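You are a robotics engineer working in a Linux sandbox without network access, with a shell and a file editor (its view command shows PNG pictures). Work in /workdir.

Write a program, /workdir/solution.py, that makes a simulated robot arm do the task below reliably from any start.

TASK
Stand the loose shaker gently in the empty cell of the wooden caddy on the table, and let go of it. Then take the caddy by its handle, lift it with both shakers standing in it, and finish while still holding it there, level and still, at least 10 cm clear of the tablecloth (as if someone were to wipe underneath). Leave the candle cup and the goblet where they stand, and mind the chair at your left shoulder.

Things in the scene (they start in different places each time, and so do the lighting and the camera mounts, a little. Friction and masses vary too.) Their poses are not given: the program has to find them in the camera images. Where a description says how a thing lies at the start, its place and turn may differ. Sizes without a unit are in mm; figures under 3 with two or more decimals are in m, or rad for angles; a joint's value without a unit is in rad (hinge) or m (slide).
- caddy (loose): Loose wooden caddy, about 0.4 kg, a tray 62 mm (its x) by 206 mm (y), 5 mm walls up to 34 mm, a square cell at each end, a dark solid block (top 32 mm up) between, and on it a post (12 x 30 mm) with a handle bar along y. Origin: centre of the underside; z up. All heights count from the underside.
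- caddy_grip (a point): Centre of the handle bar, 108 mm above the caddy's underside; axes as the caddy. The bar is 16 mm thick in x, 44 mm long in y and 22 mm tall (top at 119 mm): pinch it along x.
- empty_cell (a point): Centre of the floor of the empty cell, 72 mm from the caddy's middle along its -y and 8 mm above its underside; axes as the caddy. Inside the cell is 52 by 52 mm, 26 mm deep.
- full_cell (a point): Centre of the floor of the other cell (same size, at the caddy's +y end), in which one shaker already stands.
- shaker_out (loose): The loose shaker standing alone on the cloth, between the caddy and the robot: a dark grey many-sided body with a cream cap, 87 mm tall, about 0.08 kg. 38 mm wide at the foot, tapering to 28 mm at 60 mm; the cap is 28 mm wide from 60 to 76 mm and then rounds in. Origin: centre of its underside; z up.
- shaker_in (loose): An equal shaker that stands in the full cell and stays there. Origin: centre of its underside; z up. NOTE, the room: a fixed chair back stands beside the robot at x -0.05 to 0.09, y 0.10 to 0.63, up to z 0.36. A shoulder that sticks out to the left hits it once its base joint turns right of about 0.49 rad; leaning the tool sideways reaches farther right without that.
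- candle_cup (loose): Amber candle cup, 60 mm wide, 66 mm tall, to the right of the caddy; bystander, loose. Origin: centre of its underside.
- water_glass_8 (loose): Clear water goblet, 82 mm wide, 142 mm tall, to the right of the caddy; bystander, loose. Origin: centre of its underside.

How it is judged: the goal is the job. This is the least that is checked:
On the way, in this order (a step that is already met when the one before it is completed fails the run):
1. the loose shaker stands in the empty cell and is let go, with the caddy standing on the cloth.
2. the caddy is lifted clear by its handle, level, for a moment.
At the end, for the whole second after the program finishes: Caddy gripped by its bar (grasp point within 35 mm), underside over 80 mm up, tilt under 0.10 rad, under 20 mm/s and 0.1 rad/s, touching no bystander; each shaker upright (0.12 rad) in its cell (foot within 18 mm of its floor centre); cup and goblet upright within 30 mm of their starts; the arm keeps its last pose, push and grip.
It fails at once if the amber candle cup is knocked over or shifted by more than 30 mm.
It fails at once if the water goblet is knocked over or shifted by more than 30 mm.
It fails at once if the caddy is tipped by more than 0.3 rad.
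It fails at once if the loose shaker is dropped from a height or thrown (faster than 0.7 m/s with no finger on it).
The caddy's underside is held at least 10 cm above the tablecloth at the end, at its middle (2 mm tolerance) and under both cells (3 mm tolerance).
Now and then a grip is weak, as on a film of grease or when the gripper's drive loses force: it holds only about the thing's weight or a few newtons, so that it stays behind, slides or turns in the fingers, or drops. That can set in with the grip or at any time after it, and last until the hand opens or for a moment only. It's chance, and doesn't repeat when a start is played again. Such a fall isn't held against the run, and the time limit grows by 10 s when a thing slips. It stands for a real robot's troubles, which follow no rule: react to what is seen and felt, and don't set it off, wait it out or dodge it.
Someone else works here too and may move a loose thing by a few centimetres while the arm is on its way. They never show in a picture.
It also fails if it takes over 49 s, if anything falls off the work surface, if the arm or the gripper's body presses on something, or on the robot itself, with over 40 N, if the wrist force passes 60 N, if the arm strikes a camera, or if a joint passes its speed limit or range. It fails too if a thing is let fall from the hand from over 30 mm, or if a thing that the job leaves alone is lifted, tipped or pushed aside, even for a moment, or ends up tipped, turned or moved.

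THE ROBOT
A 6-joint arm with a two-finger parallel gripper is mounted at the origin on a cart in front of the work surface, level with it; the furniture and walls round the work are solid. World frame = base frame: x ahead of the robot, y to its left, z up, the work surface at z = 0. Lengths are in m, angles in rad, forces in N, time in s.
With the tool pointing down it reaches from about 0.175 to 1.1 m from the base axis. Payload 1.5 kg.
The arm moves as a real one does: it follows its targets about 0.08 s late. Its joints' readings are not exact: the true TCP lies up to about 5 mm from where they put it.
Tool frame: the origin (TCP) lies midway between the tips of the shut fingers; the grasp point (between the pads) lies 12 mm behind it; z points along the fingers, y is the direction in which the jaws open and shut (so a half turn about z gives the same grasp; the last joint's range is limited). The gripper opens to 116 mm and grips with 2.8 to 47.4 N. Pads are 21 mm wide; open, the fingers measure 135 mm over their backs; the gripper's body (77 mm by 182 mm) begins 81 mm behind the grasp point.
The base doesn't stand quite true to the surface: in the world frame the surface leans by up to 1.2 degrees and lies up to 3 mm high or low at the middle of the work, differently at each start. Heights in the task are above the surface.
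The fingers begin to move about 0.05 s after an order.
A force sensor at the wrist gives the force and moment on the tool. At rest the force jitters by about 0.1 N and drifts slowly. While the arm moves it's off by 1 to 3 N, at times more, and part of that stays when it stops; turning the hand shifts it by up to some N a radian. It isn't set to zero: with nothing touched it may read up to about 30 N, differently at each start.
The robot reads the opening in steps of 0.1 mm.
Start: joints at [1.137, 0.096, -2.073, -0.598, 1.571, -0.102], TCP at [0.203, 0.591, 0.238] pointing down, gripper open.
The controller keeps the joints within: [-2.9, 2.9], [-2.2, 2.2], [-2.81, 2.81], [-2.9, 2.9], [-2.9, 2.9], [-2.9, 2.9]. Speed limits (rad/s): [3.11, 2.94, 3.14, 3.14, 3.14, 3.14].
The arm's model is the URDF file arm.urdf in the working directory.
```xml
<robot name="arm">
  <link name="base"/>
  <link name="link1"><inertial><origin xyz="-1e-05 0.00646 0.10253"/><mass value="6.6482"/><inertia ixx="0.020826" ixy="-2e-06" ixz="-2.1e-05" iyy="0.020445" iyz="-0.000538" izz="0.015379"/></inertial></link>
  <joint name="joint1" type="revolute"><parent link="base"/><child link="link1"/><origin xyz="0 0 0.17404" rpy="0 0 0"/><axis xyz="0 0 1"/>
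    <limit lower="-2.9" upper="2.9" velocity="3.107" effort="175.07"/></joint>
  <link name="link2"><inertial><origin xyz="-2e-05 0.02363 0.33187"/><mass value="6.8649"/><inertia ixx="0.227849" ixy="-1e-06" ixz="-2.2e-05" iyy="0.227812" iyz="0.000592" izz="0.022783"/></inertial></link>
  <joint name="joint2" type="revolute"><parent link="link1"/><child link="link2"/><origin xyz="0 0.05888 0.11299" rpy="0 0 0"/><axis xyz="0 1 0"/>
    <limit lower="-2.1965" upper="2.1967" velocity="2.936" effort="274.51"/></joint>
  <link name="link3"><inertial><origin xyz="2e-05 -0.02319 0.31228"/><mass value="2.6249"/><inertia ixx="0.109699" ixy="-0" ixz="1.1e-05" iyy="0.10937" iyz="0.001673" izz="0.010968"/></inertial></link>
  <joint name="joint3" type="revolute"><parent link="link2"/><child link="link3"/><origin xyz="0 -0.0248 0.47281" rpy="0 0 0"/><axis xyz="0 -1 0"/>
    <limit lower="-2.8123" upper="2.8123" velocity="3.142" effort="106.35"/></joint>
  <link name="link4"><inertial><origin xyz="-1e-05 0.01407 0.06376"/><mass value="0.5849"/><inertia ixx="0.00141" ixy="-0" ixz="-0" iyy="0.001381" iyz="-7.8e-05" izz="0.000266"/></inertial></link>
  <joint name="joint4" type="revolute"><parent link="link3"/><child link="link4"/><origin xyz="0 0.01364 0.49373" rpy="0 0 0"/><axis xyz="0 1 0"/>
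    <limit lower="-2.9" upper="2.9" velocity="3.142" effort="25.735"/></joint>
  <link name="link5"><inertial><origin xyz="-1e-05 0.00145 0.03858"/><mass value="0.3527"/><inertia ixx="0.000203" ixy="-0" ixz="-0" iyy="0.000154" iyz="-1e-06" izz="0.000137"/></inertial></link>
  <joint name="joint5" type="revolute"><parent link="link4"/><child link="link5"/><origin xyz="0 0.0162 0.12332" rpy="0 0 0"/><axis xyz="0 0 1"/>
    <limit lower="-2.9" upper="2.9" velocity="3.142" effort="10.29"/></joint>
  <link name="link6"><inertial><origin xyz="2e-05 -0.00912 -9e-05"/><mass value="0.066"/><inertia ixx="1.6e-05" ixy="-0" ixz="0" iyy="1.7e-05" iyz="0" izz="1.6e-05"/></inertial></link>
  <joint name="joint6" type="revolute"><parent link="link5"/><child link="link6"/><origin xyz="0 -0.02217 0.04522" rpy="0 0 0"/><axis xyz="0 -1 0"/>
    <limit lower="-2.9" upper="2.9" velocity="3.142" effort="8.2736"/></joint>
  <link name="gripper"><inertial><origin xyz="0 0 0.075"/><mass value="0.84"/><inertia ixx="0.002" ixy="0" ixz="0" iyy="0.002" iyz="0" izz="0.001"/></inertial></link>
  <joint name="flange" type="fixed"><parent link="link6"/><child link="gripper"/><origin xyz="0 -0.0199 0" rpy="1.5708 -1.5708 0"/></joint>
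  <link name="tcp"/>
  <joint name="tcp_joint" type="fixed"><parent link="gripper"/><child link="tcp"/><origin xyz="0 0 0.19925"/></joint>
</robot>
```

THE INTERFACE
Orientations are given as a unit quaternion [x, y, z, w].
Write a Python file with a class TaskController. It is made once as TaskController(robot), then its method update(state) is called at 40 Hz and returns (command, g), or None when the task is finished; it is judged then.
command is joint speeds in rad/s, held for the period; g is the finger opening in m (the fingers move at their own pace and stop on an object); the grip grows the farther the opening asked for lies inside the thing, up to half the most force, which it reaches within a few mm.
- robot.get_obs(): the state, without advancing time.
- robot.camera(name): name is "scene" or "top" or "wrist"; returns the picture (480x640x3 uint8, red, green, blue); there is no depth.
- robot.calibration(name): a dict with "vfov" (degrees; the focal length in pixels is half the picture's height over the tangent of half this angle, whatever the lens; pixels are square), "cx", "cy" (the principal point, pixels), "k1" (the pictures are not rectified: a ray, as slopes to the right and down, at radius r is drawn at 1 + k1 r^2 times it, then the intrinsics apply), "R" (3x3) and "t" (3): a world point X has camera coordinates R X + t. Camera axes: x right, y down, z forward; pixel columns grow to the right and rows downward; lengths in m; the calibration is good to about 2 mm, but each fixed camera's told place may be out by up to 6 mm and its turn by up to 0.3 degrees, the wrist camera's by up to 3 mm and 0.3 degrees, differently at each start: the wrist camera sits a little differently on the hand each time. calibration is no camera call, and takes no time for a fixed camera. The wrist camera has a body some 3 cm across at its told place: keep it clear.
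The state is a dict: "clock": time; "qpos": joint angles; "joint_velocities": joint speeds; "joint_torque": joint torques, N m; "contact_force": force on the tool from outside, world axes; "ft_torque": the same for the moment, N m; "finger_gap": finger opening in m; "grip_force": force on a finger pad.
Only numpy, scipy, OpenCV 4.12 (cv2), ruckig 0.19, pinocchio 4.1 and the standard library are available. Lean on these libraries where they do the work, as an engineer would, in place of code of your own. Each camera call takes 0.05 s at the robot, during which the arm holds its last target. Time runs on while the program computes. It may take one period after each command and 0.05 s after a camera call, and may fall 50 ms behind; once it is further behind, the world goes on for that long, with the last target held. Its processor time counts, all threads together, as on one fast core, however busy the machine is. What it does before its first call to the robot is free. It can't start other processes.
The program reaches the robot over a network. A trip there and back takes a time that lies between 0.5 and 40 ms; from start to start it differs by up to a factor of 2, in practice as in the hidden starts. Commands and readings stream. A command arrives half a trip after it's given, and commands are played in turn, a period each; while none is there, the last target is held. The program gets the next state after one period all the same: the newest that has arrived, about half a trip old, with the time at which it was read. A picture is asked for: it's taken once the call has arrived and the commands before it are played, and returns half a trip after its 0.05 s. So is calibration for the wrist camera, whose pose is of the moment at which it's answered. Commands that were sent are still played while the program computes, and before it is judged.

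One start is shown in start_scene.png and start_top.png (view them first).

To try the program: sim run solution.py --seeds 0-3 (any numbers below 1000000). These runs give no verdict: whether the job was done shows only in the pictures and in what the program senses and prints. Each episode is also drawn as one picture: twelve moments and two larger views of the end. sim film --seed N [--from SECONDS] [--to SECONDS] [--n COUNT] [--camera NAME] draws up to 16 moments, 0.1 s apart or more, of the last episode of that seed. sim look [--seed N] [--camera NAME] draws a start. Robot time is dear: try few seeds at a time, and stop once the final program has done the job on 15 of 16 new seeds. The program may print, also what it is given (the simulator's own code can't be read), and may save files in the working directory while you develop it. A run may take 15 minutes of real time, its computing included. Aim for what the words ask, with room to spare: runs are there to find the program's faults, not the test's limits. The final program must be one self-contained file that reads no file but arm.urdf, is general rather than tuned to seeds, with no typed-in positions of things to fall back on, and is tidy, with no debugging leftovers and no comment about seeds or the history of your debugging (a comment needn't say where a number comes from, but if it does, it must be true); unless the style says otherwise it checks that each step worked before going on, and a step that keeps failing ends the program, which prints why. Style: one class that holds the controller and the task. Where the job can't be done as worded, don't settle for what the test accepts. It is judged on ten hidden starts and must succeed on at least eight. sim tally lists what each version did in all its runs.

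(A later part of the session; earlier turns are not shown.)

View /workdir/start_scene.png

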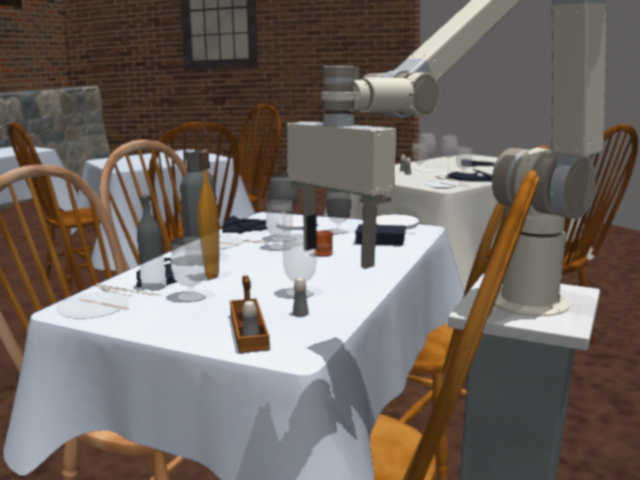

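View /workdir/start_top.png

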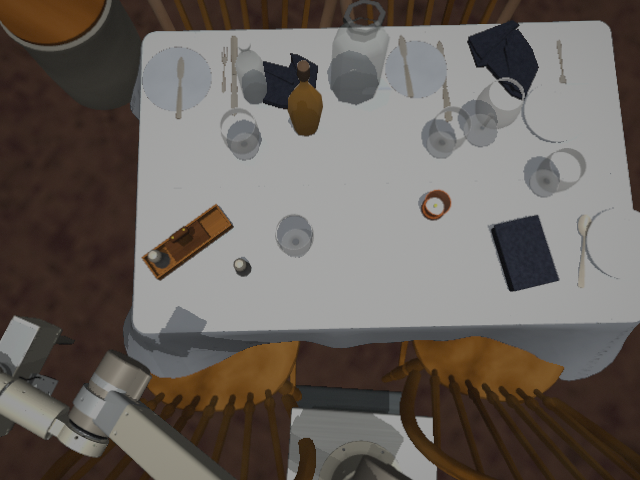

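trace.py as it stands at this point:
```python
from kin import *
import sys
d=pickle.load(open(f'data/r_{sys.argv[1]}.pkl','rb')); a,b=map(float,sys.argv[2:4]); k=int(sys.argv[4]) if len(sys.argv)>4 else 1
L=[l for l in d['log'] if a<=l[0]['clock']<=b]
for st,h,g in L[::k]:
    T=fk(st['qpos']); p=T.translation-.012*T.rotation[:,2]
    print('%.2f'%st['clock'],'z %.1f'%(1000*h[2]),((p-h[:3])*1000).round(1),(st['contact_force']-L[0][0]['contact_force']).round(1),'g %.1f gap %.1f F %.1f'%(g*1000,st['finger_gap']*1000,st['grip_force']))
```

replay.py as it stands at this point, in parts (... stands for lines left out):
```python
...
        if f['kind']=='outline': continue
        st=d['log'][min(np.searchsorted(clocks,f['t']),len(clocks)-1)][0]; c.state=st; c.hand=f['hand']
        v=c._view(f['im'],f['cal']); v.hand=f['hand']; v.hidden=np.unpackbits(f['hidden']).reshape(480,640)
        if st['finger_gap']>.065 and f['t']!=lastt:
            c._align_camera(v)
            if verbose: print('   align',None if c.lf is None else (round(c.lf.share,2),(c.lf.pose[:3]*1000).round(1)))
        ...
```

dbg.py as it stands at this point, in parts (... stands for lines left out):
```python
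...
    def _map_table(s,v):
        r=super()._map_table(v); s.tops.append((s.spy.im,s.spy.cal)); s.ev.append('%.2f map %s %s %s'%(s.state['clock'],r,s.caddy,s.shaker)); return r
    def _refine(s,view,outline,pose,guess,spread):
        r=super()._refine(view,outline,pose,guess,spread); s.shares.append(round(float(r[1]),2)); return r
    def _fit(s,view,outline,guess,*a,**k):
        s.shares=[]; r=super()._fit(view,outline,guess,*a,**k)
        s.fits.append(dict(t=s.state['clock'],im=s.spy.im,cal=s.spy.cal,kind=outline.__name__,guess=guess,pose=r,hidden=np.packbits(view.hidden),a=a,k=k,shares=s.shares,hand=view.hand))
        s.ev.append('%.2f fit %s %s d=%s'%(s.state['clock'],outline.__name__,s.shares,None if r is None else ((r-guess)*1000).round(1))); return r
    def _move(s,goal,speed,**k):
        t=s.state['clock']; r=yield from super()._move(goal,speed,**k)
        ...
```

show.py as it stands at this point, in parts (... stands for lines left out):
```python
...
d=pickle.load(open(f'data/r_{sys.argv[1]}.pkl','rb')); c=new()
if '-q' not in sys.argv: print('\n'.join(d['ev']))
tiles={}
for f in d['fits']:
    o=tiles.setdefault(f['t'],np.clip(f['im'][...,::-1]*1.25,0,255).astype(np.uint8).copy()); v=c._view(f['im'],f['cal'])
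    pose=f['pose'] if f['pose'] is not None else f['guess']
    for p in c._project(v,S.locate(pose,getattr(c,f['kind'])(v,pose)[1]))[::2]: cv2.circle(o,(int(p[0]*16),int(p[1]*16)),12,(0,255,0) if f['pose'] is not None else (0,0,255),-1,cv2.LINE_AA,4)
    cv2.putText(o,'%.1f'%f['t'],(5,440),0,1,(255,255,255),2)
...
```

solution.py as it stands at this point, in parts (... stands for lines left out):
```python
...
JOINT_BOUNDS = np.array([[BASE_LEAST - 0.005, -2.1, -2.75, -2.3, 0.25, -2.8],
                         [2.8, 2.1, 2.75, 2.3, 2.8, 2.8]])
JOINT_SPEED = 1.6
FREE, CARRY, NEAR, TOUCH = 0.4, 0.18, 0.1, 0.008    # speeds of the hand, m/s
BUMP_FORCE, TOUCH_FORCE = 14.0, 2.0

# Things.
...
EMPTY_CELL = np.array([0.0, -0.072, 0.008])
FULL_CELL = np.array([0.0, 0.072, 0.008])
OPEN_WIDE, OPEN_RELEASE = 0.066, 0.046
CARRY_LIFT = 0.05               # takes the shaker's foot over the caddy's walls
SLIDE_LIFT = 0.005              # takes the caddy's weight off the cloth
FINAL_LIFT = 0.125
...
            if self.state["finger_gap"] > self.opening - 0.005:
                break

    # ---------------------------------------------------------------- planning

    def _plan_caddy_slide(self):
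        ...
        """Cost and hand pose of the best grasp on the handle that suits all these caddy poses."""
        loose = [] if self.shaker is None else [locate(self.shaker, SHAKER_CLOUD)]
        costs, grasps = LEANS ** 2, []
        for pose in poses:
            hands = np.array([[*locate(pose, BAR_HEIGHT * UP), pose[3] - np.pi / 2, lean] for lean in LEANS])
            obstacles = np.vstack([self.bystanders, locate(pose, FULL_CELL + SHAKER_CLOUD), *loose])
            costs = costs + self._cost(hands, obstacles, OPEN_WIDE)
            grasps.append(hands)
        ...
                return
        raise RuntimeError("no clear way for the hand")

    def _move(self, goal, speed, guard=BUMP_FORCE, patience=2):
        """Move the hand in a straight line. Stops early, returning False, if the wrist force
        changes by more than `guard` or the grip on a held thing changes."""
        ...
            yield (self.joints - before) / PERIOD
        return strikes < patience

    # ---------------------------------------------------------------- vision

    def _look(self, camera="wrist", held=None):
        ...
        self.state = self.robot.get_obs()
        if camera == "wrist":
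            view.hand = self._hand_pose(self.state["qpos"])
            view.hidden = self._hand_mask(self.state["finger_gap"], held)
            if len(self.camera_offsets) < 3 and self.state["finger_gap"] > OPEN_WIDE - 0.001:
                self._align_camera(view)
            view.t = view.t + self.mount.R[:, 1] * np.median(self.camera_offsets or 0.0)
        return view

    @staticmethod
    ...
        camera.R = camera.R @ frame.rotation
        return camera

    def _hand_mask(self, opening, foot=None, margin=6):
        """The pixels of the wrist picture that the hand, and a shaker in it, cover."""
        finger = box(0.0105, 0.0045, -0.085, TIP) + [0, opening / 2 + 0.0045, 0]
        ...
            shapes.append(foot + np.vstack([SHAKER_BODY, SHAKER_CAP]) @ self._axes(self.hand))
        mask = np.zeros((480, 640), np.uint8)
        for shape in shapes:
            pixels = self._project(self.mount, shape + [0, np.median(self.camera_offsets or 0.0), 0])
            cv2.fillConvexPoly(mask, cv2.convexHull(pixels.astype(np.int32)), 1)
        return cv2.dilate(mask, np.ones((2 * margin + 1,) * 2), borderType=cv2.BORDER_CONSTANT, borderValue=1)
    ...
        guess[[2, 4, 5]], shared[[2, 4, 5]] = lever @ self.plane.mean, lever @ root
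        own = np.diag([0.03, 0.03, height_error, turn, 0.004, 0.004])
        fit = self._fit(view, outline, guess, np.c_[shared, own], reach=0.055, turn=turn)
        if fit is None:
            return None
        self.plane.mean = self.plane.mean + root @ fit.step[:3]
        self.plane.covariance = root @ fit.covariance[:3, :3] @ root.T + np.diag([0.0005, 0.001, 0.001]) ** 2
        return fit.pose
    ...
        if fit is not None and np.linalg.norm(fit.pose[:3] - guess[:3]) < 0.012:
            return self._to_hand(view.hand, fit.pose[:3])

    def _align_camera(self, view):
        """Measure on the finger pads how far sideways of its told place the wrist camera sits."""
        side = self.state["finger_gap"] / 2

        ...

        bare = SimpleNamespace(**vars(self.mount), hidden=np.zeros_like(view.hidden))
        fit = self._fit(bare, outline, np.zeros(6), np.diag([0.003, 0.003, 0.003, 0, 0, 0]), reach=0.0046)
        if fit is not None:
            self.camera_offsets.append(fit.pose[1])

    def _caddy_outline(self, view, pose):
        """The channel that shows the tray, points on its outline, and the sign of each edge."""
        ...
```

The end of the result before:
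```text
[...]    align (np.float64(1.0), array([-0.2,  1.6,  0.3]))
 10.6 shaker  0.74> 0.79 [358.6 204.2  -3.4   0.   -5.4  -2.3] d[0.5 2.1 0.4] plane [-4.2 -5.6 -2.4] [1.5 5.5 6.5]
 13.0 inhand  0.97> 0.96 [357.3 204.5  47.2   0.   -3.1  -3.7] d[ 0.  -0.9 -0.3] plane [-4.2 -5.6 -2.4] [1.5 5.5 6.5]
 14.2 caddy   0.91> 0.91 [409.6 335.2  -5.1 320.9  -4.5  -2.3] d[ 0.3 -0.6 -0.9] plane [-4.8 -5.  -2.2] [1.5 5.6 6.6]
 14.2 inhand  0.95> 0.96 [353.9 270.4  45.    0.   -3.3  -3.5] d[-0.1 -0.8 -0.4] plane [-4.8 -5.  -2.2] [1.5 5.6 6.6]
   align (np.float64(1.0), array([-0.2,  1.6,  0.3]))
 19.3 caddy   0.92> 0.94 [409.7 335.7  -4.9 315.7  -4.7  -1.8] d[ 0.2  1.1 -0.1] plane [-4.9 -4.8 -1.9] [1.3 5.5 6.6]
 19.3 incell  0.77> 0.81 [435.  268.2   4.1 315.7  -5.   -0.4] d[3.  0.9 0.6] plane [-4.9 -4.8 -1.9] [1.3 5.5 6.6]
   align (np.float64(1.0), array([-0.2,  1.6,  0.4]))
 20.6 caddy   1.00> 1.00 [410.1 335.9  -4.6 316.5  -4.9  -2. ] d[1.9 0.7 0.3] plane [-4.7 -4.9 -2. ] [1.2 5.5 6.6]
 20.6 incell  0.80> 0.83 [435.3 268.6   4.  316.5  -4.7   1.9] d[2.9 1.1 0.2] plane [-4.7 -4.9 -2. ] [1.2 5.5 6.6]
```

```bash
cd /workdir; export OMP_NUM_THREADS=1 OPENBLAS_NUM_THREADS=1; cat > shape.py <<'E'
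from replay import *
from scipy.optimize import minimize
K=[]
for t in ['24870','49725','10185','33850','49875','63353']: replay(t,False,K)
K=[k for k in K if k[0]=='shaker' and k[2].share>.7][::1]; print(len(K)); c=new()
def setp(p):
    p=p/1000; S.SHAKER_BODY=S.rings((p[0],0),(p[1],.06),sides=24); S.SHAKER_CAP=S.rings((p[2],p[3]),(p[4],p[5]),(p[6],p[7]),(.001,.087),sides=24); S.SHAKER_TOP=S.rings((p[6],p[7]),sides=24)
def obj(p,pr=False):
    setp(p); e=[];sh=[];dz=[]
    for k,v,f,g,sp,im,t,tt in K[::2] if not pr else K:
        r=c._refine(v,c._shaker_outline,f.pose,g,sp); e.append(np.minimum(r.dbg[2]**2,3).mean()+.05*(r.step**2).sum()); sh.append(r.share); dz.append(r.pose[2]-g[2])
    if pr: print(p,np.mean(e),np.mean(sh),np.min(sh),np.mean(dz)*1000)
    return np.mean(e)
p=np.array([18.2,12.6,12.8,60,14,75,9,84.8]); obj(p,True); best=obj(p)
for st in (.4,.3,.15):
    for i in range(8):
        for sg in (1,-1):
            for _ in range(4):
                q=p.copy(); q[i]+=sg*st*(2 if i in(3,5,7) else 1); e=obj(q)
                if e<best: p,best=q,e
                else: break
    obj(p,True)
E
time python3 shape.py
```

```bash
cd /workdir; python3 show.py 63353 | sed -n '/29.2/,$p'; python3 trace.py 63353 31.9 34.0 3; sed -n 95,330p solution.py
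```

```text
37
Traceback (most recent call last):
  File "/workdir/shape.py", line 14, in <module>
    p=np.array([18.2,12.6,12.8,60,14,75,9,84.8]); obj(p,True); best=obj(p)
                                                  ~~~^^^^^^^^
  File "/workdir/shape.py", line 11, in obj
    r=c._refine(v,c._shaker_outline,f.pose,g,sp); e.append(np.minimum(r.dbg[2]**2,3).mean()+.05*(r.step**2).sum()); sh.append(r.share); dz.append(r.pose[2]-g[2])
                                                                      ^^^^^
AttributeError: 'NoneType' object has no attribute 'dbg'

real	0m16.584s
user	0m14.344s
sys	0m2.224s
```

```text
29.22 SAY shaker let go in the empty cell
29.22 move 0.78s [ 0.4671  0.3756  0.1566 -1.3482  0.    ] True
30.34 fit _caddy_outline [0.92] d=[-1.2  0.7  2.1  2.4  0.   0. ]
30.34 fit _shaker_outline [0.68, 0.68, 0.59, 0.61] d=[2.1 1.1 0.2 0.  0.  0. ]
30.34 move 0.97s [ 0.466   0.3763  0.0987 -1.3458  0.    ] True
31.67 fit _caddy_outline [1.0] d=[0.2 0.2 1.9 0.4 0.  0. ]
31.67 fit _shaker_outline [0.84] d=[1.9 0.8 0.1 0.  0.  0. ]
32.54 move 0.60s [ 0.466   0.3763  0.1187 -1.3458  0.    ] True
33.49 fit _caddy_outline [1.0] d=[ -1.3   0.6 -18.5  -0.9  22.1  -0.8]
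33.49 SAY caddy 2 mm up, tilt 0.022 rad
33.85 fit _caddy_outline [1.0] d=[ -0.8   0.8 -18.6  -1.   22.6  -0.6]
33.85 SAY caddy 1 mm up, tilt 0.023 rad
34.00 move 1.42s [ 0.466   0.3763  0.1083 -1.3458  0.    ] False
35.52 SAY set down 0.1 N -9.0
35.52 SAY caddy: grip failed on lifting
35.83 move 0.88s [ 0.466   0.3763  0.1583 -1.3458  0.    ] True
36.70 move 0.77s [ 0.4662  0.4365  0.22   -1.      0.    ] True
37.83 fit _caddy_outline [1.0] d=[-0.4 -0.2 -0.  -1.1  0.   0. ]
37.83 fit _shaker_outline [0.9] d=[2.5 0.4 0.1 0.  0.  0. ]
37.83 move 0.82s [ 0.4658  0.3763  0.1606 -1.3465  0.    ] True
39.01 fit _caddy_outline [0.94] d=[ 1.1  0.9  0.4 -2.2  0.   0. ]
39.01 fit _shaker_outline [0.66, 0.66, 0.62, 0.69] d=[2.1 0.8 0.1 0.  0.  0. ]
39.01 move 0.93s [ 0.4669  0.3772  0.101  -1.3487  0.    ] True
40.28 fit _caddy_outline [1.0] d=[ 0.3 -0.3  0.1  0.9  0.   0. ]
40.28 fit _shaker_outline [0.76] d=[2.  0.9 0.1 0.  0.  0. ]
41.22 move 0.60s [ 0.4669  0.3772  0.121  -1.3487  0.    ] True
42.17 fit _caddy_outline [1.0] d=[-0.1  0.5  1.9  0.3 17.1 -0.3]
42.17 SAY caddy 22 mm up, tilt 0.017 rad
42.17 move 1.45s [ 0.4669  0.3772  0.226  -1.3487  0.    ] True
43.98 fit _caddy_outline [1.0] d=[ 0.2  0.6  1.2 -1.5 14.9  1.3]
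43.98 SAY caddy 126 mm up, tilt 0.015 rad
44.33 fit _caddy_outline [1.0] d=[ 0.2  0.7  1.2 -1.5 15.7  1.3]
44.33 SAY caddy 126 mm up, tilt 0.016 rad
44.33 SAY done: holding the caddy with both shakers
31.92 z 98.7 [ 0.9 -0.6  0.1] [0. 0. 0.] g 24.0 gap 45.5 F 0.0
31.99 z 98.7 [ 0.6 -0.3  0.1] [-0.1  0.  -0.2] g 24.0 gap 35.6 F 0.0
32.07 z 98.7 [ 0.4 -0.   0.1] [-0.2  0.  -0.1] g 20.2 gap 27.0 F 0.0
32.14 z 98.7 [0.3 0.1 0.1] [-0.1 -0.   0. ] g 16.5 gap 22.3 F 0.0
32.22 z 98.7 [0.3 0.2 0.1] [-0.1  0.1 -0.1] g 12.7 gap 18.4 F 0.0
32.29 z 98.7 [0.3 0.2 0.1] [ 0.8 -0.  -0.8] g 9.0 gap 15.8 F 23.7
32.37 z 98.7 [0.3 0.2 0.1] [ 0.8  0.1 -0.6] g 7.7 gap 15.8 F 23.7
32.44 z 98.7 [0.3 0.2 0.1] [ 0.7  0.2 -0.6] g 7.7 gap 15.8 F 18.8
32.52 z 98.7 [0.3 0.2 0.1] [ 0.8  0.1 -0.6] g 7.7 gap 15.9 F 11.3
32.59 z 99.0 [ 0.3  0.2 -0.2] [ 0.7  0.1 -0.5] g 7.7 gap 15.9 F 11.1
32.67 z 100.5 [ 0.3  0.2 -1.7] [ 0.8  0.1 -0.6] g 7.7 gap 15.9 F 11.1
32.74 z 104.2 [ 0.5  0.3 -4.5] [-0.8 -0.3 -1.7] g 7.7 gap 15.9 F 11.1
32.82 z 109.1 [ 0.5  0.4 -6.6] [-0.5  0.5 -1.4] g 7.7 gap 15.9 F 11.1
32.89 z 113.9 [-0.2 -0.1 -7.2] [ 0.2  0.3 -2.2] g 7.7 gap 16.0 F 11.1
32.97 z 117.3 [-0.8 -0.5 -5.4] [ 0.8  0.8 -1. ] g 7.7 gap 16.0 F 11.1
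33.04 z 118.6 [-1.2 -0.8 -2.3] [ 0.7  0.1 -0.4] g 7.7 gap 16.0 F 11.1
33.12 z 118.7 [-0.9 -0.5  0.3] [-0.7 -0.1 -1.2] g 7.7 gap 15.9 F 11.1
33.19 z 118.7 [-0.6 -0.4  0.8] [-0.7 -0.6 -1.5] g 7.7 gap 15.9 F 11.1
33.27 z 118.7 [-0.4 -0.2  1. ] [-1.2 -0.6 -1.1] g 7.7 gap 15.9 F 11.1
33.34 z 118.7 [-0.1 -0.   1.2] [-1.3 -0.3 -1.2] g 7.7 gap 15.9 F 11.1
33.42 z 118.7 [0.1 0.1 1.4] [-1.4 -0.6 -1.1] g 7.7 gap 15.9 F 11.1
33.54 z 118.7 [0.4 0.3 1.7] [-2.  -0.5 -1.2] g 7.7 gap 15.9 F 11.1
33.62 z 118.7 [0.5 0.4 1.8] [-1.8 -0.3 -1.1] g 7.7 gap 15.9 F 11.1
33.69 z 118.7 [0.6 0.4 1.9] [-1.8 -0.5 -1.2] g 7.7 gap 15.9 F 11.1
33.77 z 118.7 [0.7 0.5 2. ] [-1.6 -0.5 -1. ] g 7.7 gap 15.9 F 11.1
33.90 z 118.7 [0.8 0.6 1.8] [-2.4 -0.6  1. ] g 7.7 gap 15.9 F 11.1
33.98 z 118.7 [0.8 0.6 1.5] [-1.9 -1.   0.9] g 7.7 gap 15.9 F 11.1
CADDY_CLOUD = np.vstack([box(0.031, 0.103, 0.034, 0.034, 0.025)[::2],
                         box(0.008, 0.022, 0.097, 0.119, 0.02), box(0.006, 0.015, 0.055, 0.076),
                         FULL_CELL + SHAKER_CLOUD * [1.3, 1.3, 1.0]])
GOBLET_CLOUD = rings((0.042, 0.0), (0.042, 0.05), (0.048, 0.085), (0.048, 0.115), (0.045, 0.145))
CHAIR_CLOUD = box(0.0, 0.265, 0.0, 0.36, 0.09)[::2] + [0.09, 0.365, 0.0]


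class TaskController:
    def __init__(self, robot):
        cv2.setNumThreads(0)
        self.robot = robot
        self.model = pin.buildModelFromUrdf("arm.urdf")
        self.data = self.model.createData()
        self.tcp = self.model.getFrameId("tcp")
        self.state = None
        self.joints = None      # commanded joint angles
        self.hand = None        # commanded hand pose
        self.opening = 0.116    # commanded finger opening
        self.grip = None        # (gap, force) of the grip on the thing that is held
        self.peak = 0.0         # greatest height of the hand since it closed
        self.home = None        # hand pose that leaves the top camera's view free
        self.mount = None       # the wrist camera in the hand's frame
        self.camera_offsets = []
        self.plane = None       # the cloth: height at an origin and two tilts, with their covariance
        self.caddy = None
        self.shaker = None      # the loose shaker; None once it stands in its cell
        self.bystanders = None  # point cloud of everything else
        self.cloth = None       # map of where the caddy may stand
        self.script = self._run()

    def update(self, state):
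        self.state = state
        speeds = next(self.script, None)
        return None if speeds is None else (speeds, self.opening)

    # ---------------------------------------------------------------- the task

    def _run(self):
        """The whole job, as a generator of joint speeds. Each step returns its trouble, if any."""
        self.joints = self.state["qpos"].copy()
        self.home = self.hand = self._hand_pose(self.joints)
        self.mount = self._mount()
        setbacks = 0
        try:
            yield from self._survey()
            while True:
                last = self.shaker is None
                trouble = yield from (self._lift_caddy() if last else self._stow_shaker())
                if trouble:
                    setbacks += 1
                    self._say(trouble)
                    if setbacks > MAX_SETBACKS:
                        raise RuntimeError("too many setbacks")
                    yield from self._recover()
                elif last:
                    self._say("done: holding the caddy with both shakers")
                    return
        except RuntimeError as error:
            self._say(f"giving up: {error}")

    def _survey(self):
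        """Find everything from above, then measure the caddy and the shaker from close by."""
        yield from self._travel(self.home)
        for _ in range(3):
            if self._map_table((yield from self._look("top"))):
                if (yield from self._inspect()):
                    return
                yield from self._travel(self.home)
        raise RuntimeError("cannot find the caddy and an upright shaker")

    def _inspect(self):
        """Look at the caddy and the shaker with the wrist camera. False if either is missing."""
        self.opening = OPEN_WIDE
        yield from self._travel(self._overlook())
        view = yield from self._look()
        if not self._find_caddy(view):
            return False
        if self.shaker is None:
            return self._stands_in(view, EMPTY_CELL)
        return self._find_shaker(view)

    def _recover(self):
        """Back off from a step that went wrong, and find out how things stand now."""
        yield from self._release()
        yield from self._move(shifted(self.hand, 0.05 * UP), NEAR, guard=np.inf)
        if not (yield from self._inspect()):
            yield from self._survey()

    def _stow_shaker(self):
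        """Do the next step towards standing the loose shaker in the empty cell."""
        goal = self._plan_caddy_slide()
        if goal is not None:
            return (yield from self._slide_caddy(goal))
        trouble = yield from self._take(lambda: self._plan_shaker(self.caddy).grasp, self._find_shaker, CAP_WIDTH)
        if trouble:
            return f"shaker: {trouble}"
        picked, plan = self.hand, self._plan_shaker(self.caddy, self.hand)
        foot = self._to_hand(picked, self.shaker[:3])
        if plan.stage is not None:
            self._say("moving the shaker into easy reach, to take it with less lean")
            trouble = yield from self._slide(plan.stage, 2 * SLIDE_LIFT)
            self.shaker = shifted(self.shaker, (self.hand - picked)[:3] * [1, 1, 0])
            return trouble and f"shaker: {trouble}"
        trouble = yield from self._carry_shaker(foot)
        if trouble:
            if self._between_fingers():
                yield from self._put_back(picked)
            return f"shaker: {trouble}"
        yield from self._release()
        yield from self._move(self._hover(self.hand), NEAR)
        self.shaker = None
        self._say("shaker let go in the empty cell")

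    def _carry_shaker(self, foot):
        """Bring the held shaker, whose foot is at `foot` in the hand, down onto the cell's floor."""
        if not (yield from self._move(shifted(self.hand, CARRY_LIFT * UP), NEAR)):
            return "grip failed on lifting"
        foot = self._foot_in_hand((yield from self._look()), foot)
        if foot is None:
            return "stayed behind or slid on lifting"
        self.grip.force = 0.0   # from here on the cell is the nearest place to put it down
        for _ in range(3):
            cell = locate(self.caddy, EMPTY_CELL)
            cost, place = (part[0] for part in self._plan_place(self.caddy, self.hand[4:]))
            route = self._plan_carry(self._hand_at(cell, place, foot), foot) if np.isfinite(cost) else None
            if route is None:
                return "no clear way to the cell"
            for hand in route:
                if not (yield from self._move(hand, CARRY)):
                    return "grip failed or hand bumped on the way"
            view = yield from self._look(held=foot)
            if not self._find_caddy(view):
                return "caddy not in sight"
            foot = self._foot_in_hand(view, foot)
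            if foot is None:
                return "slid on the way"
            if np.linalg.norm(locate(self.caddy, EMPTY_CELL) - cell) < 0.008:
                break
        else:
            return "the caddy keeps moving"
        place = self._hand_at(locate(self.caddy, EMPTY_CELL), place, foot)
        height = max(self.hand[2], place[2] + CARRY_LIFT - EMPTY_CELL[2])
        if not (yield from self._move(np.r_[place[:2], height, place[3:]], CARRY)):
            return "grip failed or hand bumped over the caddy"
        return (yield from self._set_down(place))

    def _put_back(self, picked):
        """Stand the held shaker back where it came from."""
        self.grip = None
        if np.linalg.norm(self.hand[:2] - picked[:2]) > 0.002:
            height = max(self.peak, picked[2] + CARRY_LIFT + 0.01)
            for hand in (self.hand, picked):
                yield from self._move(np.r_[hand[:2], height, hand[3:]], CARRY)
        yield from self._set_down(picked, doubt=0.016)

    def _slide_caddy(self, goal):
        """Ease the caddy across the cloth to where the hand can get at its empty cell."""
        self._say("moving the caddy over, to get its cell into easy reach")
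        trouble = yield from self._take(lambda: self._plan_bar(self.caddy, goal)[1], self._find_caddy, BAR_WIDTH)
        if trouble:
            return f"caddy: {trouble}"
        start, flat = self.hand, np.array([1, 1, 0, 1, 0])
        trouble = yield from self._slide(start + (goal - self.caddy)[:5] * flat, SLIDE_LIFT)
        self.caddy = self.caddy + np.r_[(self.hand - start) * flat, 0]
        if trouble:
            return f"caddy: {trouble}"
        yield from self._move(self._hover(self.hand), NEAR)
        if not self._find_caddy((yield from self._look())):
            return "caddy: not in sight after moving it"

    def _lift_caddy(self):
        """Take the caddy by its handle and hold it up, checking that it stays put in the hand."""
        def find(view):
            return self._find_caddy(view) and self._stands_in(view, EMPTY_CELL)

        def droop():
            """How far the caddy has sunk and tilted in the fingers, or None if it is not there."""
            view = yield from self._look()
            lift = self.hand[2] - grasp[2]
            expected = shifted(self.caddy, lift * UP)
            pose = self._fit(view, self._caddy_outline, expected, [0.004, 0.01, 0.02, 0.03, 0.1, 0.02],
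                             reach=0.003, drop=min(lift, 0.035))
            if pose is not None:
                bar = locate(pose, BAR_HEIGHT * UP) - locate(expected, BAR_HEIGHT * UP)
                self._say(f"caddy {1000 * (lift + bar[2]):.0f} mm up, tilt {np.linalg.norm(pose[4:]):.3f} rad")
                return -bar[2], np.linalg.norm(pose[4:])

        trouble = yield from self._take(lambda: self._plan_bar(self.caddy)[1], find, BAR_WIDTH)
        if trouble:
            return f"caddy: {trouble}"
        grasp = self.hand
        for lift in (0.02, FINAL_LIFT, FINAL_LIFT):
            if not (yield from self._move(shifted(grasp, lift * UP), NEAR)):
                break
            seen = yield from droop()
            if seen is None or seen[0] > 0.006 or seen[1] > 0.05 or not self._holding():
                break
        else:
            return None
        self.grip = None
        if self._between_fingers():
            yield from self._move(shifted(grasp, min(self.hand[2] - grasp[2], 0.035) * UP), CARRY, guard=8.0)
            seen = yield from droop()
            if seen is None:
                yield from self._set_down(grasp, doubt=0.035)
            elif self._between_fingers():
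                yield from self._set_down(shifted(grasp, seen[0] * UP), doubt=0.006 + 0.1 * seen[1])
        return "caddy: grip failed on lifting"

    # ---------------------------------------------------------------- taking and setting down

    def _take(self, plan, find, width):
        """Close the fingers on a thing. plan() gives the grasp; find(view) locates the thing anew."""
        self.opening = OPEN_WIDE
        for _ in range(4):
            grasp = plan()
            if grasp is None:
                return "no clear grasp within reach"
            if np.linalg.norm(grasp[:3] - self.hand[:3]) > 0.015:
                yield from self._travel(self._hover(grasp))
                if not find((yield from self._look())):
                    return "not as expected from above"
                grasp = plan()
                if grasp is None or self._distance(self._hover(grasp), self.hand) > 0.035:
                    continue
                if np.linalg.norm(self._hover(grasp)[:3] - self.hand[:3]) > 0.008:
                    yield from self._move(self._hover(grasp), CARRY)
            if not (yield from self._move(grasp, CARRY)):
                return "hand bumped on the way down"
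            if not find((yield from self._look())):
                return "not between the fingers"
            final = plan()
            if final is not None and np.linalg.norm(final[:3] - grasp[:3]) < 0.008:
                if np.linalg.norm(final[:3] - grasp[:3]) > 0.002:
                    yield from self._move(np.r_[final[:3], grasp[3:]], NEAR)
                if (yield from self._close(width)):
```

```bash
cd /workdir; export OMP_NUM_THREADS=1 OPENBLAS_NUM_THREADS=1; python3 - <<'E'
s=open('solution.py').read()
def rep(a,b,n=1):
    global s
    assert s.count(a)>=1,a
    s=s.replace(a,b)
def between(a,b,new):
    global s
    i=s.index(a); j=s.index(b,i); s=s[:i]+new+s[j:]
between('    def _survey(self)','    # ---------------------------------------------------------------- planning','''    def _survey(self):
        """Find everything from above, then measure the caddy and the shaker from close by."""
        for _ in range(3):
            yield from self._travel(self.home)
            if self._map_table((yield from self._look("top"))) and (yield from self._inspect()):
                return
        raise RuntimeError("cannot find the caddy and an upright shaker")

    def _inspect(self):
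        """Look at the caddy and the shaker with the wrist camera. False if either is missing."""
        self.opening = OPEN_WIDE
        yield from self._travel(self._overlook())
        view = yield from self._look()
        return self._find_caddy(view) and self._take_stock(view)

    def _take_stock(self, view):
        """Whether the shaker is seen standing, either in the cell or where it was last thought to be."""
        if self._stands_in(view, EMPTY_CELL):
            self.shaker = None
            return True
        return self.shaker is not None and self._find_shaker(view)

    def _recover(self):
        """Find out how things stand after a step went wrong, backing off no farther than needed."""
        yield from self._release()
        view = yield from self._look()
        if (self._find_caddy(view) or self.shaker is not None) and self._take_stock(view):
            return
        yield from self._move(shifted(self.hand, 0.05 * UP), NEAR, guard=np.inf)
        if not (yield from self._inspect()):
            yield from self._survey()

    def _stow_shaker(self):
        """Do the next step towards standing the loose shaker in the empty cell."""
        goal = self._plan_caddy_slide()
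        if goal is not None:
            return (yield from self._slide_caddy(goal))
        trouble = yield from self._take(lambda: self._plan_shaker(self.caddy).grasp, self._find_shaker, CAP_WIDTH)
        if trouble:
            return f"shaker: {trouble}"
        foot = self._to_hand(self._hand_pose(self.state["qpos"]), self.shaker[:3])
        stage = self._plan_shaker(self.caddy, self.hand).stage
        if stage is not None:
            self._say("moving the shaker into easy reach, to take it again with less lean")
            trouble = yield from self._slide(stage, 2 * SLIDE_LIFT)
        else:
            trail = [self.hand]
            trouble = yield from self._carry_shaker(foot, trail)
            if not trouble:
                yield from self._release()
                self.shaker = None
                self._say("shaker let go in the empty cell")
                yield from self._move(self._hover(self.hand), NEAR)
                return None
            if self._between_fingers():
                yield from self._put_back(trail)
        self.shaker[:2] = (self.hand[:3] + self._axes(self.hand) @ foot)[:2]
        return trouble and f"shaker: {trouble}"

    def _carry_shaker(self, foot, trail):
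        """Bring the held shaker, whose foot is at `foot` in the hand, down onto the cell's floor.
        The hand poses it passes through are added to `trail`."""
        def follow(*route):
            for hand in route:
                if not (yield from self._move(hand, CARRY, hold=self._between_fingers)):
                    return False
                trail.append(hand)
            return True

        if not (yield from self._move(shifted(self.hand, CARRY_LIFT * UP), NEAR, hold=self._firm)):
            return "grip failed on lifting"
        seen = self._foot_in_hand((yield from self._look()), foot)
        if not self._firm() or (seen is not None and np.linalg.norm(seen - foot) > 0.005):
            return "sliding in the fingers"
        trail.append(self.hand)
        for _ in range(3):
            cell = locate(self.caddy, EMPTY_CELL)
            cost, place = (part[0] for part in self._plan_place(self.caddy, self.hand[4:]))
            route = self._plan_carry(self._hand_at(cell, place, foot), foot) if np.isfinite(cost) else None
            if route is None:
                return "no clear way to the cell"
            if not (yield from follow(*route)):
                return "dropped or bumped on the way"
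            view = yield from self._look(held=foot)
            if not self._find_caddy(view):
                return "caddy not in sight"
            if np.linalg.norm(locate(self.caddy, EMPTY_CELL) - cell) > 0.012:
                continue
            seen = self._foot_in_hand(view, foot)
            place = self._hand_at(locate(self.caddy, EMPTY_CELL), place, foot if seen is None else seen)
            above = shifted(place, (CARRY_LIFT - EMPTY_CELL[2]) * UP)
            above[2] = max(above[2], self.hand[2])
            if not (yield from follow(above)):
                return "dropped or bumped over the caddy"
            if (yield from self._set_down(place, doubt=0.016 if seen is None else 0.005)):
                return None
            self._say("the shaker met the cell's rim: looking again")
            yield from self._move(above, NEAR, guard=np.inf)
        return "cannot be brought into the cell"

    def _put_back(self, trail):
        """Stand the held shaker back where it came from, by the way it came but a little higher."""
        for hand in [self.hand, *trail[:0:-1]] if len(trail) > 1 else []:
            if not (yield from self._move(shifted(hand, 0.008 * UP), CARRY, hold=self._between_fingers)):
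                break
        if self._between_fingers():
            if np.linalg.norm(self.hand[:2] - trail[0][:2]) > 0.002 or not (yield from self._set_down(trail[0], 0.016)):
                raise RuntimeError("cannot put the shaker back")

    def _slide_caddy(self, goal):
        """Ease the caddy across the cloth to where the hand can get at its empty cell."""
        self._say("moving the caddy over, to get its cell into easy reach")
        trouble = yield from self._take(lambda: self._plan_bar(self.caddy, goal)[1], self._find_caddy, BAR_WIDTH)
        if trouble:
            return f"caddy: {trouble}"
        start, flat = self.hand, np.array([1, 1, 0, 1, 0])
        trouble = yield from self._slide(start + (goal - self.caddy)[:5] * flat, SLIDE_LIFT)
        self.caddy = self.caddy + np.r_[(self.hand - start) * flat, 0]
        if not self._find_caddy((yield from self._look())):
            return "caddy: not in sight after moving it"
        if trouble:
            return f"caddy: {trouble}"
        yield from self._move(self._hover(self.hand), NEAR)

    def _lift_caddy(self):
        """Take the caddy by its handle and hold it up, checking that it stays put in the hand."""
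        def find(view):
            return self._find_caddy(view) and self._stands_in(view, EMPTY_CELL)

        trouble = yield from self._take(lambda: self._plan_bar(self.caddy)[1], find, BAR_WIDTH)
        if trouble:
            return f"caddy: {trouble}"
        grasp = self.hand
        for lift in (0.015, FINAL_LIFT, FINAL_LIFT):    # a trial lift, the lift, a check for creep
            if not (yield from self._move(shifted(grasp, lift * UP), NEAR, hold=self._firm)):
                break
            sag, tilt = self._caddy_in_hand((yield from self._look()), lift)
            if sag is None or sag > 0.005 or tilt > 0.05 or not self._firm():
                break
        else:
            self._say(f"caddy held {1000 * (FINAL_LIFT - sag):.0f} mm up, tilted by {tilt:.3f} rad")
            return None
        high = self.hand[2] - grasp[2] > 0.045
        if high:
            yield from self._move(shifted(grasp, 0.035 * UP), CARRY, guard=np.inf, hold=self._between_fingers)
        if self._between_fingers():
            sag, tilt = self._caddy_in_hand((yield from self._look()), self.hand[2] - grasp[2])
            if sag is None:
                yield from self._set_down(grasp, doubt=0.035)
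            elif self.hand[2] - grasp[2] - sag > 0.003:
                yield from self._set_down(shifted(grasp, sag * UP), doubt=0.005 + 0.1 * tilt)
        elif high:
            yield from self._release()
            yield from self._survey()
            return "caddy: dropped"
        return "caddy: grip failed on lifting"

    # ---------------------------------------------------------------- taking and setting down

    def _take(self, plan, find, width):
        """Close the fingers on a thing. plan() gives the grasp; find(view) locates the thing anew."""
        for _ in range(5):
            grasp = plan()
            if grasp is None:
                return "no clear grasp within reach"
            self.opening = OPEN_WIDE
            if np.linalg.norm(grasp[:3] - self.hand[:3]) > 0.025 or np.linalg.norm(grasp[:2] - self.hand[:2]) > 0.01:
                yield from self._travel(self._hover(grasp))
                if not find((yield from self._look())):
                    return "not as expected from above"
                grasp = plan()
                if grasp is None or self._distance(self._hover(grasp), self.hand) > 0.035:
                    continue
                if np.linalg.norm(self._hover(grasp)[:3] - self.hand[:3]) > 0.008:
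                    yield from self._move(self._hover(grasp), CARRY)
            if not (yield from self._move(grasp, CARRY)):
                return "hand bumped on the way down"
            if not find((yield from self._look())):
                return "not between the fingers"
            final = plan()
            if final is None or np.linalg.norm(final[:3] - grasp[:3]) > 0.008:
                yield from self._move(self._hover(grasp), NEAR)
                continue
            if np.linalg.norm(final[:3] - grasp[:3]) > 0.002:
                yield from self._move(np.r_[final[:3], grasp[3:]], NEAR)
            if (yield from self._close(width)):
                return None
            self._say(f"poor grip: {1000 * self.state['finger_gap']:.1f} mm, {self.state['grip_force']:.1f} N")
            yield from self._release()
        return "keeps moving or cannot be gripped"

    def _close(self, width):
        """Shut the fingers, slowly at the end, and say whether they firmly hold something this wide."""
        self.opening = width + 0.008
        for _ in range(40):
            if self.state["finger_gap"] < width + 0.018:
                break
            yield from self._wait(PERIOD)
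        for self.opening in np.linspace(self.opening, width - SQUEEZE, 13):
            yield from self._wait(PERIOD)
        yield from self._wait(0.2)
        return self._firm() and self.state["finger_gap"] < width + 0.004

    def _firm(self):
        """Whether the fingers have the full width of their thing and their full force on it."""
        return (self.state["finger_gap"] > self.opening + SQUEEZE - 0.003
                and self.state["grip_force"] > 0.75 * GRIP_FORCE)

    def _between_fingers(self):
        return self.state["finger_gap"] > self.opening + 0.002

    def _slide(self, end, lift):
        """Move the held thing just over the cloth, set it down and let go."""
        start = self.hand
        rise = self.plane.mean[1:] @ [end[1] - start[1], start[0] - end[0]]
        arrived = ((yield from self._move(shifted(start, lift * UP), NEAR, hold=self._firm))
                   and (yield from self._move(shifted(end, (lift + rise) * UP), CARRY, hold=self._firm)))
        if self._between_fingers():
            yield from self._set_down(shifted(self.hand, -lift * UP), doubt=0.004)
        yield from self._release()
        return None if arrived else "grip failed or hand bumped while moving it over"

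    def _set_down(self, rest, doubt):
        """Lower the held thing until it is felt to stand, which is expected at the hand pose `rest`
        or as much as `doubt` higher. False if it meets something well above that."""
        def lower(height, speed, **limits):
            return self._move(np.r_[self.hand[:2], rest[2] + height, self.hand[3:]], speed, plumb=True, **limits)

        yield from self._wait(0.15)
        if self.hand[2] > rest[2] + doubt + 0.003:
            if not (yield from lower(doubt, LOWER, guard=2 * TOUCH_FORCE)):
                return self.hand[2] < rest[2] + doubt + 0.006
            yield from self._wait(0.1)
        free = self.state["contact_force"][2]
        for _ in range(3):
            if (yield from lower(-0.008, TOUCH, guard=TOUCH_FORCE, patience=1)):
                break
            yield from self._wait(0.075)
            if self.state["contact_force"][2] - free > 0.7 * TOUCH_FORCE:
                break
        self._say(f"set down {self.state['contact_force'][2] - free:.1f} N {1000 * (self._hand_pose(self.state['qpos'])[2] - rest[2]):.1f}")
        return True

    def _release(self):
        self.opening = max(self.opening, OPEN_RELEASE)
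        for _ in range(40):
            if self.state["finger_gap"] > self.opening - 0.005:
                break
            yield from self._wait(PERIOD)

''')
between('    def _move(self','    # ---------------------------------------------------------------- vision','''    def _move(self, goal, speed, guard=BUMP_FORCE, hold=None, patience=2, plumb=False):
        """Move the hand in a straight line. Stops early and returns False if, for `patience` periods,
        the wrist force has changed by more than `guard` or hold() is false. A `plumb` move is a
        vertical one that is also steered against the sideways drift that joint friction causes."""
        start = self.hand
        length = self._distance(start, goal)
        if length < 2e-4:
            return True
        path = [self._solve(start, self.joints)]
        for hand in np.linspace(start, goal, 11)[1:]:
            path.append(self._solve(hand, path[-1]))
        if (path < JOINT_BOUNDS[0]).any() or (path > JOINT_BOUNDS[1]).any():
            raise RuntimeError("a move would take a joint too near the chair or its limit")
        timing, now, then = Ruckig(1, PERIOD), InputParameter(1), OutputParameter(1)
        now.current_position, now.target_position = [0.0], [1.0]
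        now.max_velocity = [min(speed / length, JOINT_SPEED / (10 * abs(np.diff(path, axis=0)).max()))]
        now.max_acceleration = [max(2.5 * speed, 0.6) / length]
        now.max_jerk = [9 * now.max_acceleration[0]]
        rest_force, strikes, result = self.state["contact_force"], 0, Result.Working
        while result == Result.Working:
            if strikes < patience:
                pushed = np.linalg.norm(self.state["contact_force"] - rest_force) > guard
                strikes = strikes + 1 if pushed or (hold and not hold()) else 0
            if strikes == patience:
                now.control_interface = ControlInterface.Velocity
                now.max_acceleration, now.max_jerk = [1.5 / length], [40 / length]
            result = timing.update(now, then)
            then.pass_to_input(now)
            self.hand = start + (goal - start) * then.new_position[0]
            if plumb:
                drift = self._hand_pose(self.state["qpos"])[:2] - self.hand[:2]
                self.trim[:2] = np.clip(self.trim[:2] - 5.0 * PERIOD * drift, -0.004, 0.004)
            else:
                self.trim *= 0.9
            before, self.joints = self.joints, self._solve(shifted(self.hand, self.trim), self.joints)
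            yield (self.joints - before) / PERIOD
        return strikes < patience

''')
between('        self.grip = None  ','        self.home = None','''        self.trim = np.zeros(3) # added to the hand's position against drift
''')
rep("        self.camera_offsets = []\n","        self.mount_error = None # correction to the wrist camera's told place, in its own axes\n")
rep('''            view.hidden = self._hand_mask(self.state["finger_gap"], held)
            if len(self.camera_offsets) < 3 and self.state["finger_gap"] > OPEN_WIDE - 0.001:
                self._align_camera(view)
            view.t = view.t + self.mount.R[:, 1] * np.median(self.camera_offsets or 0.0)
''','''            if self.mount_error is None and held is None:
                self._align_camera(view)
            if self.mount_error is not None:
                view.t = view.t + self.mount_error
            view.hidden = self._hand_mask(self.state["finger_gap"], held)
''')
rep('''        if fit is not None:
            self.camera_offsets.append(fit.pose[1])
''','''        if fit is not None and fit.share > MATCH_SURE:
            self.mount_error = self.mount.R @ fit.pose[:3]
            self.mount.t = self.mount.t + self.mount_error
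''')
rep("how far sideways of its told place","how far from its told place")
rep("shape + [0, np.median(self.camera_offsets or 0.0), 0])","shape)")
rep("def _hand_mask(self, opening, foot=None, margin=6):","def _hand_mask(self, opening, foot=None, margin=4):")
rep('''    def _align_camera(self''','''    def _caddy_in_hand(self, view, lift):
        """How far the lifted caddy's handle has sunk in the fingers, and how far it is off level."""
        guess = shifted(self.caddy, lift * UP)
        bar = locate(guess, BAR_HEIGHT * UP)
        along, across = rotation(guess)[:, 1], rotation(guess)[:, 0]
        swing = 0.1 * np.r_[BAR_HEIGHT * along, 0.0, across[:2]]    # about the line through both pads
        spread = np.c_[swing, np.diag([0.004, 0.004, 0.02, 0.03, 0.015, 0.015])]
        fit = self._fit(view, self._caddy_outline, guess, spread, reach=0.008, drop=min(lift, 0.035))
        if fit is None:
            return None, None
        return bar[2] - locate(fit.pose, BAR_HEIGHT * UP)[2], np.linalg.norm(fit.pose[4:] - guess[4:])

    def _align_camera(self''')
rep('''        if fit is None:
            return None
        self.plane.mean''','''        if fit is None or fit.covariance[3, 3] + fit.covariance[4, 4] > 0.03:
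            return None
        self.plane.mean''')
rep('''        for pose in poses:
            hands = np.array([[*locate(pose, BAR_HEIGHT * UP), pose[3] - np.pi / 2, lean] for lean in LEANS])
''','''        across = -np.pi / 2 - np.pi * np.round((poses[0][3] - BASE_EASY) / np.pi)
        for pose in poses:
            hands = np.array([[*locate(pose, BAR_HEIGHT * UP), pose[3] + across, lean] for lean in LEANS])
''')
rep("FREE, CARRY, NEAR, TOUCH = 0.4, 0.18, 0.1, 0.008 ","FREE, CARRY, NEAR, LOWER, TOUCH = 0.4, 0.18, 0.11, 0.04, 0.008 ")
rep("BUMP_FORCE, TOUCH_FORCE","SQUEEZE, GRIP_FORCE = 0.008, 23.7       # how far inside a thing the fingers are sent, and the force then\nBUMP_FORCE, TOUCH_FORCE")
rep("CARRY_LIFT = 0.05 ","CARRY_LIFT = 0.052")
open('solution.py','w').write(s)

s=open('replay.py').read()
between("        if st['finger_gap']>.065","        r=f['k']","""        if c.mount_error is None: c.state=dict(st,finger_gap=.066); c._align_camera(v)
        v.t=v.t+c.mount_error
""")
open('replay.py','w').write(s)
s=open('dbg.py').read()
rep("s.shares.append(round(float(r[1]),2))","s.shares.append(0 if r is None else round(float(r.share),2))")
rep("s.shares=[]; r=super()._fit(view,outline,guess,*a,**k)","s.shares=[]; fit=super()._fit(view,outline,guess,*a,**k); r=None if fit is None else fit.pose")
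rep("hand=view.hand))","hand=getattr(view,'hand',None),ct=view.t))")
rep("((r-guess)*1000).round(1))); return r","((r-guess)*1000).round(1))+(' tilt %s'%(r[4:]*1000).round() if r is not None else '')); return fit")
open('dbg.py','w').write(s)
s=open('show.py').read()
rep("for f in d['fits']:\n","for f in d['fits']:\n    if f['kind']=='outline': continue\n")
rep("v=c._view(f['im'],f['cal'])","v=c._view(f['im'],f['cal']); v.t=f.get('ct',v.t)")
rep("(5,440)","(80,440)")
open('show.py','w').write(s)
s=open('shape.py').read()
rep("r=c._refine(v,c._shaker_outline,f.pose,g,sp);","r=c._refine(v,c._shaker_outline,f.pose,g,sp)\n        if r is None: print('none',t,tt) if pr else 0; continue\n        pass;")
open('shape.py','w').write(s)
E
time python3 shape.py
```

```text
37
none 24870 14.5667
none 49725 20.8167
none 33850 5.1917
none 63353 14.0167
[18.2 12.6 12.8 60.  14.  75.   9.  84.8] 0.697013248977572 0.8360943783268128 0.3333333333333333 0.05792687953922453
none 24870 14.5667
none 49725 20.8167
none 33850 5.1917
none 63353 14.0167
[18.2 13.  13.6 61.6 14.  75.   9.  85.6] 0.6488916396712251 0.8449174876314721 0.3333333333333333 -0.06524862969783568
none 24870 14.5667
none 49725 20.8167
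none 33850 5.1917
none 63353 14.0167
[18.2 12.7 13.6 61.  14.  74.4  9.  85.6] 0.6343245544583213 0.8477702533151201 0.3333333333333333 0.04543560937791284
none 24870 14.5667
none 49725 20.8167
none 33850 5.1917
none 63353 14.0167
[18.2  12.7  13.75 61.3  14.   74.4   9.   85.9 ] 0.6278564386891448 0.8487435026649992 0.31666666666666665 0.0022701684262727735

real	0m40.456s
user	0m37.309s
sys	0m2.796s
```

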